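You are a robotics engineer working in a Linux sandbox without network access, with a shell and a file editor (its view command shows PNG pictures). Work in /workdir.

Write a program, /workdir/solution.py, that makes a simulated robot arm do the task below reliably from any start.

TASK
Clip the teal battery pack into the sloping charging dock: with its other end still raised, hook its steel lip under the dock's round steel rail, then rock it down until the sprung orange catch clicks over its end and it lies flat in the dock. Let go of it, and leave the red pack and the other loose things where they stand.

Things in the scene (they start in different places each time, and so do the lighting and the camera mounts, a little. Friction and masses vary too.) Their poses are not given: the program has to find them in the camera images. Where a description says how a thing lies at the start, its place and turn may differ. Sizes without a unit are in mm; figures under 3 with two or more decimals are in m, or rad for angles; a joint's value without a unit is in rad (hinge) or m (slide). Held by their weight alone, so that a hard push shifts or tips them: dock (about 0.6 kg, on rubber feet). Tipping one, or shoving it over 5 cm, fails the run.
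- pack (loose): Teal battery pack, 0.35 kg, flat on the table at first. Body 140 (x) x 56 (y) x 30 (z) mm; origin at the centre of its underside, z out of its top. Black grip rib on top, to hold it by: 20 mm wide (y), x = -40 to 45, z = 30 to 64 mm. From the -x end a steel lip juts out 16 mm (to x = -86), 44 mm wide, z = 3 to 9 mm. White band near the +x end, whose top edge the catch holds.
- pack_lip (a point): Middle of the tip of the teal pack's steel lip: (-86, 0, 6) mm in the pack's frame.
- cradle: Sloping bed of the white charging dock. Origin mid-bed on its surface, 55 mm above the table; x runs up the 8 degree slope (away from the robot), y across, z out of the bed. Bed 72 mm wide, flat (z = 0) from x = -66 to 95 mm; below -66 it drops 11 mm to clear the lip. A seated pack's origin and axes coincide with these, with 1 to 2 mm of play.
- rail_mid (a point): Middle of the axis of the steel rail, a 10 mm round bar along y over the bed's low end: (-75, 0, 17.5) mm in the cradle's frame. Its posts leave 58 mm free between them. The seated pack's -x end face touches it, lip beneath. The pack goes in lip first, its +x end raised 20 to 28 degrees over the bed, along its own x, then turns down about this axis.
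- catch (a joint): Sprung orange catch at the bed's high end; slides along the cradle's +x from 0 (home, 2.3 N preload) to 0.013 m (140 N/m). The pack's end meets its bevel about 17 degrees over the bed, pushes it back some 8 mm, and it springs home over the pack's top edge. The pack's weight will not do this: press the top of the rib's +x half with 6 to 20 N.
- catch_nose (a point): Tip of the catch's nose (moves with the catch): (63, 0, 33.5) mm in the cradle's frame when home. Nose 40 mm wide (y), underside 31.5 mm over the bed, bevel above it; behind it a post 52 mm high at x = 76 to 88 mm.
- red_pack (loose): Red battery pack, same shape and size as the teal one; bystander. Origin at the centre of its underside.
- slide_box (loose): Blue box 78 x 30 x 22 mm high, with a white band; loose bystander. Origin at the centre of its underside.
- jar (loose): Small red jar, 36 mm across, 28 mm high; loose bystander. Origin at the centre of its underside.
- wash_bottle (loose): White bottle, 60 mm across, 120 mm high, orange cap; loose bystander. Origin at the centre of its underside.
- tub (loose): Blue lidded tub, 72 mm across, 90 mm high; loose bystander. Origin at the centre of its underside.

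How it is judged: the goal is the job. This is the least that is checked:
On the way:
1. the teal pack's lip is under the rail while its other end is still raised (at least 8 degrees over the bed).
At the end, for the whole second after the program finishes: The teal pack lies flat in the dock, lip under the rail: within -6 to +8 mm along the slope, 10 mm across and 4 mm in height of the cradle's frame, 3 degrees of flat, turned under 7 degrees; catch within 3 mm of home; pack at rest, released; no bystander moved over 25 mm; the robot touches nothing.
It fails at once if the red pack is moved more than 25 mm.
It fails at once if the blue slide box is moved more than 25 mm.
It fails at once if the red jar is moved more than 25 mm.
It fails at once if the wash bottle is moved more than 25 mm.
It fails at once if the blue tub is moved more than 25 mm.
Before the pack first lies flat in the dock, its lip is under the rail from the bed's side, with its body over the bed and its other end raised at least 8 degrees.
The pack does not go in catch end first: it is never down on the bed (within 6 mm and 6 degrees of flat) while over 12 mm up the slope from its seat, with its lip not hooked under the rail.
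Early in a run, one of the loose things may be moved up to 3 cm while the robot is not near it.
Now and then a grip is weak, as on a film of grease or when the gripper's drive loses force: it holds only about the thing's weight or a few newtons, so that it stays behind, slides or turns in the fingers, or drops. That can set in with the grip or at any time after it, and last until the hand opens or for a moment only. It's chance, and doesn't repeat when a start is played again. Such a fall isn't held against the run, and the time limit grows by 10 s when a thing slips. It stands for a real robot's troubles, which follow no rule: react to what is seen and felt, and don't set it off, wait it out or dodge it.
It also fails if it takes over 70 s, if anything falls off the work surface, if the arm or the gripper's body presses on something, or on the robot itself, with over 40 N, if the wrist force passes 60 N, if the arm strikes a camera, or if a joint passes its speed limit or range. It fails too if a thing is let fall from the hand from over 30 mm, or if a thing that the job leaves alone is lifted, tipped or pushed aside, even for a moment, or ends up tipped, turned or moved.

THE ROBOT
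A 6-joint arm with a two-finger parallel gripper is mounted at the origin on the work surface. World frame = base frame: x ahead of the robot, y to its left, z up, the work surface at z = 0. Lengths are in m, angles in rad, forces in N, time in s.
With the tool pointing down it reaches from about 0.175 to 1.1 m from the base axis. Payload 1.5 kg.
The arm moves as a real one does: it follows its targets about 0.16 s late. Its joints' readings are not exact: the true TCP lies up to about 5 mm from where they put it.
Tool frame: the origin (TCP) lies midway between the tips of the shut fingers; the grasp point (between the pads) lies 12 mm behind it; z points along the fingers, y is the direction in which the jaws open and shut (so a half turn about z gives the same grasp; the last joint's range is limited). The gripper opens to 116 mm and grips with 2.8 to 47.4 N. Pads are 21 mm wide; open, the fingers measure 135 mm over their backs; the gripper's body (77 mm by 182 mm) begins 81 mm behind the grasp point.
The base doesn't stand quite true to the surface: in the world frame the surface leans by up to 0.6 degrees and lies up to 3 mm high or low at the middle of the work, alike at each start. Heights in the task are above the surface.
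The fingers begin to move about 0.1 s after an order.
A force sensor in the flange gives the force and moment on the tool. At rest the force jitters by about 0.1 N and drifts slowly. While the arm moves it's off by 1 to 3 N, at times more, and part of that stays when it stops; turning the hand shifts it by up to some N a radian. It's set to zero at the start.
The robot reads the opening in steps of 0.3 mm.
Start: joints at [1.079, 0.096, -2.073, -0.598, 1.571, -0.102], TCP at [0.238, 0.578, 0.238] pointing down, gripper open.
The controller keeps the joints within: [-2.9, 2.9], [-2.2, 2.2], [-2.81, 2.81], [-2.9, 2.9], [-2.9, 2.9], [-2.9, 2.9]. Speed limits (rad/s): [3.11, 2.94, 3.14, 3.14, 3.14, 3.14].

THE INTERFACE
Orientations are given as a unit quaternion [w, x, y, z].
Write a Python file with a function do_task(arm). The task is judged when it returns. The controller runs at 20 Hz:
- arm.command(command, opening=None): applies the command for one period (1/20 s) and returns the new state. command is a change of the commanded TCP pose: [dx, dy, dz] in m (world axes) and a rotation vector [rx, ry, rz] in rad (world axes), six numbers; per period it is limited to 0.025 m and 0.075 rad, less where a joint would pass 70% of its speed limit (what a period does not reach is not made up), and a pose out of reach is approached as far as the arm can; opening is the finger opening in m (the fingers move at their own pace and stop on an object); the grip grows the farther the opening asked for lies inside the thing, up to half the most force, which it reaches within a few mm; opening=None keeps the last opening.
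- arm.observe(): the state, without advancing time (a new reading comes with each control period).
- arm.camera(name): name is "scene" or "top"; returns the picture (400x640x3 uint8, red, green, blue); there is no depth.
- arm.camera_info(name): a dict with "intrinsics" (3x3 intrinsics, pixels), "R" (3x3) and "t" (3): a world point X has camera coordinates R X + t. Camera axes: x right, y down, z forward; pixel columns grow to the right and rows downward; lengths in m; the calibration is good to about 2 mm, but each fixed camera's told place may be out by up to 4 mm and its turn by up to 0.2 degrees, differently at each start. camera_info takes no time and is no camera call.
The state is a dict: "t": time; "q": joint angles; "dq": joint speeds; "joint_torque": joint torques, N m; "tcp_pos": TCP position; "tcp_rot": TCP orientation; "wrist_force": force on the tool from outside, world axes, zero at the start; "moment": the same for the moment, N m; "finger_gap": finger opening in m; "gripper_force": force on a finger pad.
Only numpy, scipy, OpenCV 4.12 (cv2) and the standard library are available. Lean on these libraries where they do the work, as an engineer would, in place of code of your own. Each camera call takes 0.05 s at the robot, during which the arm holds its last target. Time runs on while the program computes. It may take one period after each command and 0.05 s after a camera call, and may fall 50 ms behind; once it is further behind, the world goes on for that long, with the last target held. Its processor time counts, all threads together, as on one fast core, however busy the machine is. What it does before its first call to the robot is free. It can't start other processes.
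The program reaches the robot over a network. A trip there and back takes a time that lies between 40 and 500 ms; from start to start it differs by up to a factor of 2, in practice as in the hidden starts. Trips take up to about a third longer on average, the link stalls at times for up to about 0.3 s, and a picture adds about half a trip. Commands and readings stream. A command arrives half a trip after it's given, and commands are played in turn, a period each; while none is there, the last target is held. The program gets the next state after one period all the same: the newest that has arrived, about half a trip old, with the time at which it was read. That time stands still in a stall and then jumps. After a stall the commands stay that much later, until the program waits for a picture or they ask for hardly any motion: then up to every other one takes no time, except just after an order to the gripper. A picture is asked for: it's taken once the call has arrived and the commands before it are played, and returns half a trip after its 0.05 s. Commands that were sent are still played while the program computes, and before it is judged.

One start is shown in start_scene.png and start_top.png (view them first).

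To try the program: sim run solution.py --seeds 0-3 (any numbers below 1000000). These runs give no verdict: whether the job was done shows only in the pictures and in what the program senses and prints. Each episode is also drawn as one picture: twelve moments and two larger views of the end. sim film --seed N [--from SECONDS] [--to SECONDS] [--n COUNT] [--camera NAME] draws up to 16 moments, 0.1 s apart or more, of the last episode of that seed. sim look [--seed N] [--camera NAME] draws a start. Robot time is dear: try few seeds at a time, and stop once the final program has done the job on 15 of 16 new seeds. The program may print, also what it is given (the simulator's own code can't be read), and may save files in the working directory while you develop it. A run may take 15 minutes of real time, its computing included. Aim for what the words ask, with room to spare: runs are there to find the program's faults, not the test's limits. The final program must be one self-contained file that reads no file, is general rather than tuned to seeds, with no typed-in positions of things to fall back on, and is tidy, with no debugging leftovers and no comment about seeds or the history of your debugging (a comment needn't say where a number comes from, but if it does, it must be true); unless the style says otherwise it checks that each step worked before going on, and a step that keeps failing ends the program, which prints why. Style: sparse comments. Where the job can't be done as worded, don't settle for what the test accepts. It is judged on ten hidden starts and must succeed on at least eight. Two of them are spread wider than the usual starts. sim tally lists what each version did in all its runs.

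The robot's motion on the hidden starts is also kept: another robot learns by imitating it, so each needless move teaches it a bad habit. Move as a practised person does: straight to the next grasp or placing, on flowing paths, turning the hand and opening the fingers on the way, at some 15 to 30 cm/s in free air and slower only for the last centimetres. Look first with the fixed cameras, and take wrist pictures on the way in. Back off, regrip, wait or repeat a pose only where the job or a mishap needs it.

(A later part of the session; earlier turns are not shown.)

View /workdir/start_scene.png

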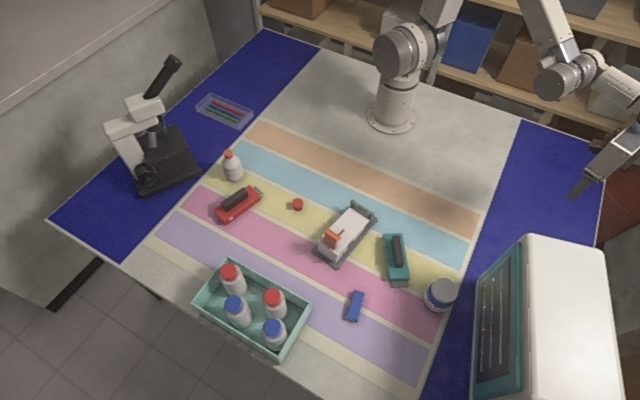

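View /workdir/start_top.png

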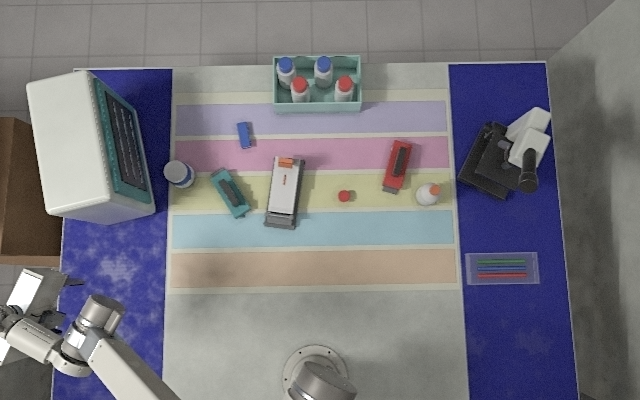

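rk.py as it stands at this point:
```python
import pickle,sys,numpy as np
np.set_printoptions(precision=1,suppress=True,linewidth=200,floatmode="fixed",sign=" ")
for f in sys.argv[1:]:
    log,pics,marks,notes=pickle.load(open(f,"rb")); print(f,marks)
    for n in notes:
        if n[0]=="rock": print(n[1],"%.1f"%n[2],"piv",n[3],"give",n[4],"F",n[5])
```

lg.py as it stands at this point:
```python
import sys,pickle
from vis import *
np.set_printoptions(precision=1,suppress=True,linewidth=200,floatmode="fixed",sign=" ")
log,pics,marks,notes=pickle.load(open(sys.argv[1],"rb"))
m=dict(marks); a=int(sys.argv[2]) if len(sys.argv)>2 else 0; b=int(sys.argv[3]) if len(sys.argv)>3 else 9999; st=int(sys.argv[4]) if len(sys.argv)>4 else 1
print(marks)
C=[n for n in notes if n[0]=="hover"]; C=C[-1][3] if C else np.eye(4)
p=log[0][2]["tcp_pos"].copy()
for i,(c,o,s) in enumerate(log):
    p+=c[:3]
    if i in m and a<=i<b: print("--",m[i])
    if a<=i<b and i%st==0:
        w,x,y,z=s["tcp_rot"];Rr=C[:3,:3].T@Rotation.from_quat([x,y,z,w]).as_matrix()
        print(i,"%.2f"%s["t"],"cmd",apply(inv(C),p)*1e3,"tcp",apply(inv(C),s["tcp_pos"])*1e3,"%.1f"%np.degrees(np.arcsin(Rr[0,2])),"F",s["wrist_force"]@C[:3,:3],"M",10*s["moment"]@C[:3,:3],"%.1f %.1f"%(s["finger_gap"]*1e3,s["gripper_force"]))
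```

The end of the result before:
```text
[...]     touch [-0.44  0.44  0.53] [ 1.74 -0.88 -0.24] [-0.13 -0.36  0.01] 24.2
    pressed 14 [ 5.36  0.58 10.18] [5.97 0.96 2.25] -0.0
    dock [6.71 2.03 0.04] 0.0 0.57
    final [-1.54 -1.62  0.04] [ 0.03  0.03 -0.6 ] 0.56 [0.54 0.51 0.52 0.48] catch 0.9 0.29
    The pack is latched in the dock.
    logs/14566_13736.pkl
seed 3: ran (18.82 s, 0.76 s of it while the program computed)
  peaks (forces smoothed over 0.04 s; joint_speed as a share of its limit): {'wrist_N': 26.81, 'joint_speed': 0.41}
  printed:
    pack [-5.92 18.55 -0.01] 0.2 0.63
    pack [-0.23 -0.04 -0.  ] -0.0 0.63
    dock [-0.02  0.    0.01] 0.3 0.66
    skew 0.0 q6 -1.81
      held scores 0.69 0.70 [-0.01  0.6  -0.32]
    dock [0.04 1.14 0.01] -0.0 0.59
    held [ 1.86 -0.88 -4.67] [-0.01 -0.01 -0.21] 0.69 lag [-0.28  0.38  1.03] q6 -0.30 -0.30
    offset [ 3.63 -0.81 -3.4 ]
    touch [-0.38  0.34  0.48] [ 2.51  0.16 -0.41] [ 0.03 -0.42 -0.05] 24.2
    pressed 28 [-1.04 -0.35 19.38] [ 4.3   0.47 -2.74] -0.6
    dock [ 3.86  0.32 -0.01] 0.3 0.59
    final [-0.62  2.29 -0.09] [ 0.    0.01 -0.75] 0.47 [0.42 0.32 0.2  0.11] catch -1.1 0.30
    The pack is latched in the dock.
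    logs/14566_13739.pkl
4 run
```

```bash
cd /workdir; python3 rk.py logs/14571_13733.pkl logs/14567_13737.pkl logs/14566_13736.pkl logs/14566_13739.pkl; python3 lg.py logs/14571_13733.pkl 205 275 2; python3 lg.py logs/14566_13739.pkl 200 275 2
```

```text
logs/14571_13733.pkl [(0, 'approach'), (57, 'grasp'), (77, 'close'), (114, 'carry'), (190, 'align'), (193, 'hook'), (236, 'rock'), (253, 'release'), (277, 'grasp'), (294, 'close'), (303, 'rock'), (334, 'press'), (346, 'release')]
3 24.2 piv [-0.6  0.4  0.4] give [ 0.0  0.0  0.0] F [ 1.6 -0.4  4.7]
6 24.2 piv [-1.0  0.2  0.3] give [ 0.0  0.0  0.0] F [ 1.7 -0.7  5.5]
9 23.4 piv [-1.0 -0.2  0.2] give [ 0.0  0.0  0.0] F [ 0.2 -0.3  6.0]
12 22.4 piv [ 0.6 -0.1  1.0] give [ 0.0  0.0  0.0] F [-0.0 -0.0  0.7]
15 21.0 piv [ 1.7  0.1  2.0] give [-0.0 -0.0 -0.1] F [-3.1  0.0  9.0]
3 17.4 piv [ 0.7 -2.6 -0.8] give [ 0.0  0.0  0.0] F [-0.5  0.8  3.2]
6 17.4 piv [ 0.9 -2.5 -1.0] give [ 0.0  0.0  0.0] F [-1.4  1.6  2.8]
9 16.7 piv [ 0.3 -0.7 -0.6] give [ 0.0  0.0  0.0] F [-1.3 -2.1  0.2]
12 15.7 piv [ 0.2  0.6  1.2] give [ 0.0  0.0  0.0] F [-4.1 -1.3 -1.4]
15 14.0 piv [ 0.4  0.2  1.6] give [ 0.1 -0.1 -0.1] F [-4.3  0.3 -0.5]
18 11.8 piv [ 0.5 -0.0  1.6] give [ 0.1 -0.0 -0.1] F [-3.8  0.7  0.9]
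21 9.3 piv [ 3.2 -0.1  3.1] give [-0.0 -0.0 -0.2] F [-5.9  2.2 13.0]
24 6.8 piv [ 2.1 -0.4  2.2] give [-0.2 -0.0 -0.4] F [-1.2 -0.5 -0.1]
27 4.5 piv [ 2.2 -0.4  2.2] give [-0.3  0.1 -0.6] F [-1.0 -0.3  1.1]
30 2.5 piv [ 2.1 -0.4  2.1] give [-0.4  0.1 -0.7] F [-0.5  0.0  2.0]
logs/14567_13737.pkl [(0, 'approach'), (62, 'grasp'), (82, 'close'), (93, 'carry'), (166, 'align'), (182, 'hook'), (235, 'rock'), (273, 'press'), (277, 'release')]
3 24.1 piv [-0.4  0.3  0.6] give [ 0.0  0.0  0.0] F [ 2.2  0.9  1.4]
6 24.1 piv [-0.7  0.1  0.6] give [ 0.0  0.0  0.0] F [ 4.0  1.0  2.7]
9 23.8 piv [-0.9 -0.0  0.5] give [ 0.0  0.0  0.0] F [ 3.8  1.3  3.3]
12 22.6 piv [-0.6 -0.4  0.5] give [ 0.0  0.0  0.0] F [-0.8 -0.1 -0.6]
15 21.4 piv [ 0.6 -0.1  1.5] give [ 0.1  0.0 -0.0] F [-0.5 -0.2 -0.4]
18 19.0 piv [ 0.4  0.1  1.4] give [ 0.1  0.0 -0.1] F [-0.6 -0.5  0.3]
21 16.4 piv [ 0.3  0.2  1.5] give [ 0.2 -0.0 -0.1] F [-3.9 -0.2  2.6]
24 13.7 piv [ 0.2  0.2  1.6] give [ 0.3 -0.0 -0.2] F [-3.9  0.1  3.2]
27 11.4 piv [ 1.2  0.1  2.1] give [ 0.3 -0.1 -0.3] F [-3.7  0.0  6.7]
30 8.3 piv [ 1.5 -0.4  2.2] give [ 0.3 -0.0 -0.4] F [-2.7 -1.5  4.5]
33 5.5 piv [ 1.8 -0.6  2.3] give [ 0.2  0.0 -0.5] F [-1.6 -0.2  6.6]
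36 3.2 piv [ 2.3 -0.7  2.5] give [ 0.0  0.1 -0.7] F [-1.3 -1.2  6.9]
logs/14566_13736.pkl [(0, 'approach'), (53, 'grasp'), (73, 'close'), (83, 'carry'), (123, 'align'), (126, 'hook'), (175, 'rock'), (213, 'press'), (227, 'release')]
3 24.3 piv [-0.3  0.5  0.5] give [ 0.0  0.0  0.0] F [ 3.3 -0.5  1.1]
6 24.3 piv [-0.7  0.6  0.4] give [ 0.0  0.0  0.0] F [ 3.9 -1.0  2.3]
9 24.1 piv [-1.0  0.7  0.3] give [ 0.0  0.0  0.0] F [ 3.9 -1.5  2.3]
12 22.8 piv [-1.3  1.2  0.1] give [ 0.0  0.0  0.0] F [ 0.3 -0.8  0.4]
15 21.7 piv [ 0.2  1.1  1.1] give [ 0.2 -0.1  0.0] F [-0.5 -1.0  0.0]
18 19.5 piv [ 2.2  1.1  2.4] give [ 0.1 -0.3 -0.1] F [ 0.1 -0.2 -0.0]
21 17.3 piv [ 2.2  1.1  2.6] give [-0.0 -0.4 -0.3] F [-2.3  0.7  2.4]
24 14.4 piv [ 2.1  1.0  2.7] give [-0.2 -0.5 -0.5] F [-2.5  0.4  3.4]
27 11.7 piv [ 2.5  1.0  2.9] give [-0.3 -0.6 -0.7] F [-4.0  0.2  7.5]
30 8.9 piv [ 3.8  1.4  3.7] give [-0.6 -0.8 -1.0] F [ 1.3  0.5  1.3]
33 6.1 piv [ 4.2  1.3  3.6] give [-1.0 -1.0 -1.3] F [ 1.7  0.5  5.8]
36 3.9 piv [ 4.5  1.3  4.0] give [-1.4 -1.1 -1.7] F [ 0.8  0.7  6.4]
logs/14566_13739.pkl [(0, 'approach'), (69, 'grasp'), (88, 'close'), (98, 'carry'), (144, 'align'), (147, 'hook'), (195, 'rock'), (233, 'press'), (261, 'release')]
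3 24.2 piv [-0.4  0.3  0.4] give [ 0.0  0.0  0.0] F [ 3.6  0.4  1.0]
6 24.3 piv [-0.8  0.2  0.3] give [ 0.0  0.0  0.0] F [ 4.8  0.6  2.3]
9 24.0 piv [-1.0  0.2  0.2] give [ 0.1  0.0  0.0] F [ 5.0  0.7  3.1]
12 22.8 piv [-0.3 -0.4  0.4] give [ 0.1  0.0  0.0] F [ 0.7  0.1 -0.2]
15 21.2 piv [ 0.9 -0.0  1.4] give [ 0.1  0.0 -0.0] F [ 1.0  0.6 -0.6]
18 19.3 piv [ 0.7  0.2  1.3] give [ 0.2  0.0 -0.1] F [ 0.4  0.1 -0.0]
21 16.6 piv [ 0.7  0.3  1.3] give [ 0.2 -0.0 -0.1] F [ 0.3  0.4  0.0]
24 14.1 piv [ 0.7  0.2  1.4] give [ 0.2 -0.1 -0.1] F [-2.6  0.7  2.8]
27 11.4 piv [ 0.9  0.1  1.6] give [ 0.3 -0.1 -0.2] F [-2.9  0.1  6.1]
30 8.4 piv [ 1.9 -0.2  2.2] give [ 0.2 -0.1 -0.3] F [-3.9  0.5  3.0]
33 5.8 piv [ 1.6  0.0  1.8] give [ 0.1 -0.1 -0.4] F [ 0.0  0.3  5.0]
36 3.2 piv [ 2.1 -0.1  1.9] give [ 0.0 -0.1 -0.5] F [-0.6  0.6  5.8]
[(0, 'approach'), (57, 'grasp'), (77, 'close'), (114, 'carry'), (190, 'align'), (193, 'hook'), (236, 'rock'), (253, 'release'), (277, 'grasp'), (294, 'close'), (303, 'rock'), (334, 'press'), (346, 'release')]
206 12.03 cmd [15.4 -6.7 73.6] tcp [23.6 -4.2 86.5] 24.1 F [ 3.8 -4.3 -2.2] M [-1.2  6.4 -1.0] 20.1 23.3
208 12.12 cmd [13.5 -7.1 72.8] tcp [23.6 -5.7 82.8] 24.1 F [ 4.8 -3.7 -1.5] M [-1.0  5.7 -1.0] 20.1 23.3
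210 12.22 cmd [11.0 -7.4 71.8] tcp [22.6 -6.9 79.3] 24.1 F [ 3.5 -3.0 -1.6] M [-0.8  6.6 -0.9] 20.1 23.3
212 12.32 cmd [ 8.1 -7.6 70.6] tcp [20.8 -7.7 77.1] 24.2 F [ 3.8 -2.9 -1.4] M [-0.9  5.9 -0.9] 20.1 23.3
214 12.43 cmd [ 5.6 -7.8 69.4] tcp [16.6 -7.6 75.0] 24.1 F [ 4.1 -3.2 -2.4] M [-1.1  6.3 -1.0] 20.1 23.3
216 12.52 cmd [ 3.8 -7.9 68.6] tcp [12.7 -7.4 73.4] 24.1 F [ 4.4 -3.0 -2.3] M [-0.9  6.3 -1.0] 20.1 23.3
218 12.62 cmd [ 2.6 -7.9 68.1] tcp [ 9.0 -7.4 71.8] 24.1 F [ 4.1 -3.5 -0.8] M [-0.9  5.7 -0.9] 20.1 23.3
220 12.72 cmd [ 1.9 -8.0 67.8] tcp [ 6.5 -7.4 70.7] 24.1 F [ 3.8 -3.4 -1.1] M [-0.8  6.8 -0.9] 20.1 23.3
222 12.82 cmd [ 1.5 -8.0 67.6] tcp [ 4.4 -7.5 69.6] 24.1 F [ 4.4 -3.2 -0.5] M [-0.7  6.6 -0.9] 20.1 23.3
224 12.93 cmd [ 1.0 -8.0 67.4] tcp [ 3.1 -7.5 69.1] 24.1 F [ 4.1 -3.9 -0.4] M [-1.0  6.7 -1.0] 20.1 23.3
226 13.03 cmd [ 0.5 -8.0 67.2] tcp [ 2.4 -7.5 68.8] 24.2 F [ 4.4 -4.2 -0.2] M [-0.9  6.6 -1.1] 20.1 23.3
228 13.11 cmd [-0.0 -8.0 66.9] tcp [ 2.0 -7.6 68.6] 24.2 F [ 4.4 -3.4 -0.2] M [-0.8  6.5 -1.0] 20.1 23.3
230 13.22 cmd [-0.5 -8.0 66.7] tcp [ 1.4 -7.6 68.3] 24.2 F [ 4.1 -4.1  0.0] M [-0.9  6.6 -1.0] 20.1 23.3
232 13.32 cmd [-1.1 -8.1 66.5] tcp [ 0.9 -7.6 68.1] 24.2 F [ 4.0 -4.4  0.2] M [-1.0  5.8 -1.1] 20.1 23.3
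234 13.41 cmd [-1.6 -8.1 66.2] tcp [ 0.6 -7.6 68.1] 24.2 F [ 4.1 -4.1  0.9] M [-0.7  4.7 -1.0] 20.1 23.3
-- rock
236 13.52 cmd [ 6.3 -8.4 71.8] tcp [ 0.3 -7.6 68.1] 24.3 F [ 4.4 -3.4  2.2] M [-0.5  3.0 -1.0] 20.1 23.3
238 13.62 cmd [ 6.8 -7.2 71.1] tcp [-0.1 -7.7 67.9] 24.3 F [ 4.7 -3.5  3.0] M [-0.3  3.0 -0.9] 20.1 23.3
240 13.72 cmd [ 6.4 -7.4 69.4] tcp [-0.3 -7.8 67.9] 24.3 F [ 5.1 -4.2  2.9] M [-1.1  1.6 -1.2] 20.1 23.4
242 13.82 cmd [ 6.2 -7.6 67.3] tcp [-0.3 -7.8 67.9] 24.2 F [ 5.7 -4.3  3.7] M [-1.2  0.2 -1.2] 20.1 23.4
244 13.93 cmd [ 7.3 -7.6 65.7] tcp [ 0.8 -8.5 67.0] 23.5 F [ 2.6 -4.7  1.7] M [-2.0  8.1 -1.1] 19.8 23.6
246 14.03 cmd [ 8.6 -7.6 63.7] tcp [ 2.7 -8.3 66.8] 22.8 F [ 3.4 -3.5 -1.9] M [-1.0  6.5 -0.8] 19.8 23.6
248 14.12 cmd [ 9.9 -7.6 61.6] tcp [ 4.1 -8.0 66.2] 21.9 F [ 0.2 -3.5  3.3] M [-0.8  6.2 -0.9] 19.8 23.6
250 14.21 cmd [11.3 -7.6 59.1] tcp [ 5.8 -7.9 66.2] 21.1 F [-0.4 -3.1  9.5] M [ 0.6  1.4  0.3] 19.8 23.7
252 14.32 cmd [12.5 -7.6 56.6] tcp [ 9.1 -8.1 66.3] 19.8 F [-3.9 -2.4 20.8] M [ 2.7  0.5  1.1] 19.8 23.7
-- release
254 14.42 cmd [11.6 -7.7 56.3] tcp [12.1 -8.3 66.3] 18.7 F [-6.6 -1.6 31.3] M [ 4.5  0.7  1.9] 19.8 23.7
256 14.52 cmd [10.9 -7.9 56.7] tcp [15.7 -8.4 65.9] 17.3 F [-3.9 -0.8 34.1] M [ 6.0 -5.3  2.5] 19.8 23.7
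258 14.62 cmd [10.5 -7.9 56.8] tcp [15.7 -8.7 62.6] 15.5 F [ 4.8 -3.9  1.3] M [-1.2  1.0 -0.8] 21.9 0.0
260 14.72 cmd [10.1 -8.0 57.1] tcp [13.4 -9.2 60.1] 14.6 F [ 0.6 -7.0 13.4] M [-8.1  1.6 -2.9] 34.0 6.5
262 14.81 cmd [ 8.2 -8.0 63.6] tcp [12.8 -9.2 59.8] 14.4 F [ 1.2 -6.9 13.3] M [-8.4  1.6 -3.1] 42.0 6.2
264 14.92 cmd [ 3.1 -7.9 79.0] tcp [12.4 -9.1 59.7] 14.3 F [ 1.4 -7.3 11.5] M [-7.6  2.2 -2.8] 43.6 5.7
266 15.01 cmd [-5.0 -7.5 96.0] tcp [11.9 -8.9 59.9] 14.1 F [ 2.6 -5.2  3.8] M [-3.8  3.2 -1.5] 43.9 1.7
268 15.12 cmd [-16.3  -6.7 111.1] tcp [10.9 -8.3 66.5] 13.8 F [ 4.1 -3.6  0.1] M [-1.4  1.0 -0.8] 43.9 0.0
270 15.21 cmd [-31.2  -5.4 121.8] tcp [ 7.8 -6.9 77.9] 13.8 F [ 4.8 -4.1  0.6] M [-1.2  0.7 -0.8] 43.9 0.0
272 15.32 cmd [-42.5  -4.3 125.5] tcp [-0.5 -5.6 97.6] 14.0 F [ 4.1 -3.3  0.4] M [-1.1  0.9 -0.7] 43.9 0.0
274 15.43 cmd [-45.2  -4.1 125.9] tcp [-11.1  -4.9 113.4] 14.2 F [ 6.4 -3.4  1.3] M [-1.2  0.5 -0.9] 43.9 0.0
[(0, 'approach'), (69, 'grasp'), (88, 'close'), (98, 'carry'), (144, 'align'), (147, 'hook'), (195, 'rock'), (233, 'press'), (261, 'release')]
200 12.18 cmd [-4.4  1.2 77.8] tcp [-11.0   1.2  77.3] 24.3 F [ 3.4 -0.7 -1.3] M [ 0.9 -1.0 -0.9] 19.8 23.7
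202 12.28 cmd [-3.8  1.2 76.0] tcp [-11.0   1.2  77.2] 24.2 F [ 3.6 -0.7 -0.8] M [ 1.3 -3.1 -1.1] 19.8 23.7
204 12.38 cmd [-2.5  1.2 74.3] tcp [-10.1   0.6  76.3] 23.5 F [ 0.9 -0.8 -3.0] M [ 0.6  4.2 -0.5] 19.8 23.7
206 12.47 cmd [-1.1  1.2 72.3] tcp [-8.5  0.6 76.1] 22.8 F [-1.4 -1.4 -4.2] M [-0.2  8.0 -0.1] 19.8 23.6
208 12.58 cmd [  0.4   1.3  70.0] tcp [-6.8  0.9 75.5] 21.8 F [-0.4 -0.8 -4.4] M [-0.2  7.5 -0.0] 19.8 23.6
210 12.68 cmd [  1.9   1.3  67.5] tcp [-5.8  1.1 73.9] 20.6 F [-1.0 -1.3 -3.7] M [-0.3  7.4 -0.1] 19.8 23.6
212 12.77 cmd [  3.4   1.3  64.9] tcp [-4.8  1.2 72.3] 19.3 F [-1.0 -1.4 -3.2] M [-0.3  7.0 -0.2] 19.8 23.6
214 12.87 cmd [  4.8   1.3  62.2] tcp [-3.4  1.2 70.2] 17.7 F [-1.1 -1.0 -3.8] M [-0.2  6.7 -0.1] 19.8 23.6
216 12.97 cmd [  6.0   1.3  59.5] tcp [-1.9  1.2 67.9] 15.8 F [-3.3 -1.0 -1.5] M [-0.1  9.3  0.1] 19.8 23.6
218 13.07 cmd [  7.2   1.3  56.8] tcp [-0.7  1.2 65.6] 14.1 F [-4.2 -0.9 -0.8] M [-0.1  9.6  0.1] 19.8 23.6
220 13.18 cmd [  8.2   1.3  54.3] tcp [  1.0   1.1  63.0] 12.1 F [-4.4 -1.4  2.3] M [-1.5  7.0 -1.1] 19.8 23.7
222 13.28 cmd [  8.7   1.3  51.3] tcp [  3.5   0.8  61.0] 10.2 F [-5.0 -1.9  3.5] M [-0.1  6.9 -0.3] 19.8 23.7
224 13.37 cmd [  7.7   1.7  45.8] tcp [  3.7   1.0  58.1] 8.4 F [ 0.7 -2.8 -1.8] M [-3.0 -0.3 -1.2] 19.8 23.7
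226 13.47 cmd [  8.2   1.7  44.0] tcp [  5.2   1.0  55.6] 6.6 F [-1.4 -1.1  1.1] M [ 0.6  7.9 -0.6] 19.8 23.7
228 13.57 cmd [  8.5   1.7  42.6] tcp [  6.6   1.0  53.1] 4.8 F [-2.1 -1.0  1.3] M [ 0.6  8.3 -0.4] 19.8 23.7
230 13.68 cmd [  8.7   1.7  41.6] tcp [  7.5   0.9  50.7] 3.2 F [-1.9 -1.4  2.5] M [ 0.3  8.4 -0.6] 19.8 23.7
232 13.78 cmd [  8.6   1.7  41.3] tcp [  8.2   0.9  49.0] 1.9 F [-2.5 -1.9  2.8] M [ 0.3  8.3 -0.5] 19.8 23.7
-- press
234 13.88 cmd [  9.5   1.5  41.5] tcp [  8.9   1.0  47.4] 0.9 F [-1.7 -1.9  2.1] M [-0.3  7.4 -0.4] 19.8 23.7
236 13.97 cmd [  9.6   1.5  41.3] tcp [  9.6   1.1  45.7] 0.1 F [-1.0 -2.1  2.9] M [-1.3  6.1 -0.3] 19.8 23.7
238 14.05 cmd [  9.6   1.5  40.9] tcp [ 10.1   1.2  44.5] -0.3 F [-0.7 -2.0  3.7] M [-2.1  4.6 -0.3] 19.8 23.7
240 14.17 cmd [  9.6   1.5  40.6] tcp [ 10.6   1.4  43.6] -0.5 F [ 0.1 -2.2  3.7] M [-2.7  3.3 -0.2] 19.8 23.7
242 14.27 cmd [  9.6   1.5  40.3] tcp [ 10.7   1.4  43.1] -0.6 F [ 1.4 -2.6  4.7] M [-3.5  0.3 -0.3] 19.8 23.7
244 14.38 cmd [  9.6   1.5  40.1] tcp [ 10.9   1.5  42.7] -0.6 F [ 2.6 -2.9  5.1] M [-3.3 -1.0 -0.4] 19.8 23.7
246 14.48 cmd [  9.6   1.5  39.9] tcp [ 11.0   1.5  42.5] -0.6 F [ 3.0 -2.9  5.3] M [-3.2 -2.1 -0.5] 19.8 23.7
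248 14.58 cmd [  9.6   1.5  39.6] tcp [ 11.1   1.5  42.2] -0.6 F [ 3.2 -2.8  5.9] M [-3.0 -3.2 -0.6] 19.8 23.7
250 14.68 cmd [  9.6   1.5  39.4] tcp [ 11.2   1.5  41.9] -0.6 F [ 3.6 -1.9  3.3] M [-1.7 -3.5 -0.2] 19.8 23.7
252 14.77 cmd [  9.6   1.5  39.2] tcp [ 11.2   1.5  41.7] -0.7 F [ 4.5 -2.5  4.4] M [-2.6 -7.0 -0.2] 19.8 23.7
254 14.88 cmd [  9.6   1.5  38.9] tcp [ 11.3   1.5  41.5] -0.7 F [ 5.1 -2.4  5.3] M [-2.6 -8.1 -0.3] 19.8 23.7
256 14.93 cmd [  9.6   1.5  38.7] tcp [ 11.4   1.5  41.4] -0.7 F [ 5.1 -2.6  5.6] M [-2.2 -7.2 -0.4] 19.8 23.7
258 14.93 cmd [  9.6   1.5  38.4] tcp [ 11.4   1.5  41.4] -0.7 F [ 5.1 -2.6  5.6] M [-2.2 -7.2 -0.4] 19.8 23.7
260 15.18 cmd [  9.6   1.5  38.2] tcp [ 11.6   1.4  41.2] -0.6 F [-2.5 -1.8 15.5] M [ 1.4  8.1 -0.6] 19.8 23.7
-- release
262 15.27 cmd [  9.1   1.3  39.0] tcp [ 11.6   1.4  41.2] -0.6 F [-3.0 -1.7 16.2] M [ 1.6  9.1 -0.5] 19.8 23.7
264 15.38 cmd [  8.8   1.2  40.1] tcp [ 11.6   1.4  41.2] -0.6 F [-4.7 -1.1 18.8] M [ 2.7 13.1 -0.3] 19.8 23.7
266 15.48 cmd [  8.6   1.1  40.6] tcp [ 11.7   1.4  41.1] -0.6 F [-7.5 -0.4 22.4] M [ 4.1 18.4 -0.4] 19.8 23.7
268 15.58 cmd [  8.4   1.0  40.8] tcp [ 11.8   1.4  41.1] -0.6 F [-8.9  0.3 25.2] M [ 5.2 21.6 -0.4] 19.8 23.7
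270 15.68 cmd [  8.3   1.0  40.8] tcp [ 11.5   1.5  40.7] -0.6 F [ 1.7 -1.8  0.8] M [-0.7 -0.5 -0.1] 23.5 0.0
272 15.78 cmd [  8.3   1.0  43.7] tcp [ 11.4   1.5  40.5] -0.6 F [ 1.1 -1.5 -0.3] M [-0.3  0.7 -0.0] 35.2 0.0
274 15.88 cmd [  8.1   1.0  56.2] tcp [ 11.3   1.5  40.5] -0.6 F [ 0.6 -1.6 -0.4] M [-0.3  0.9 -0.1] 43.0 0.0
```

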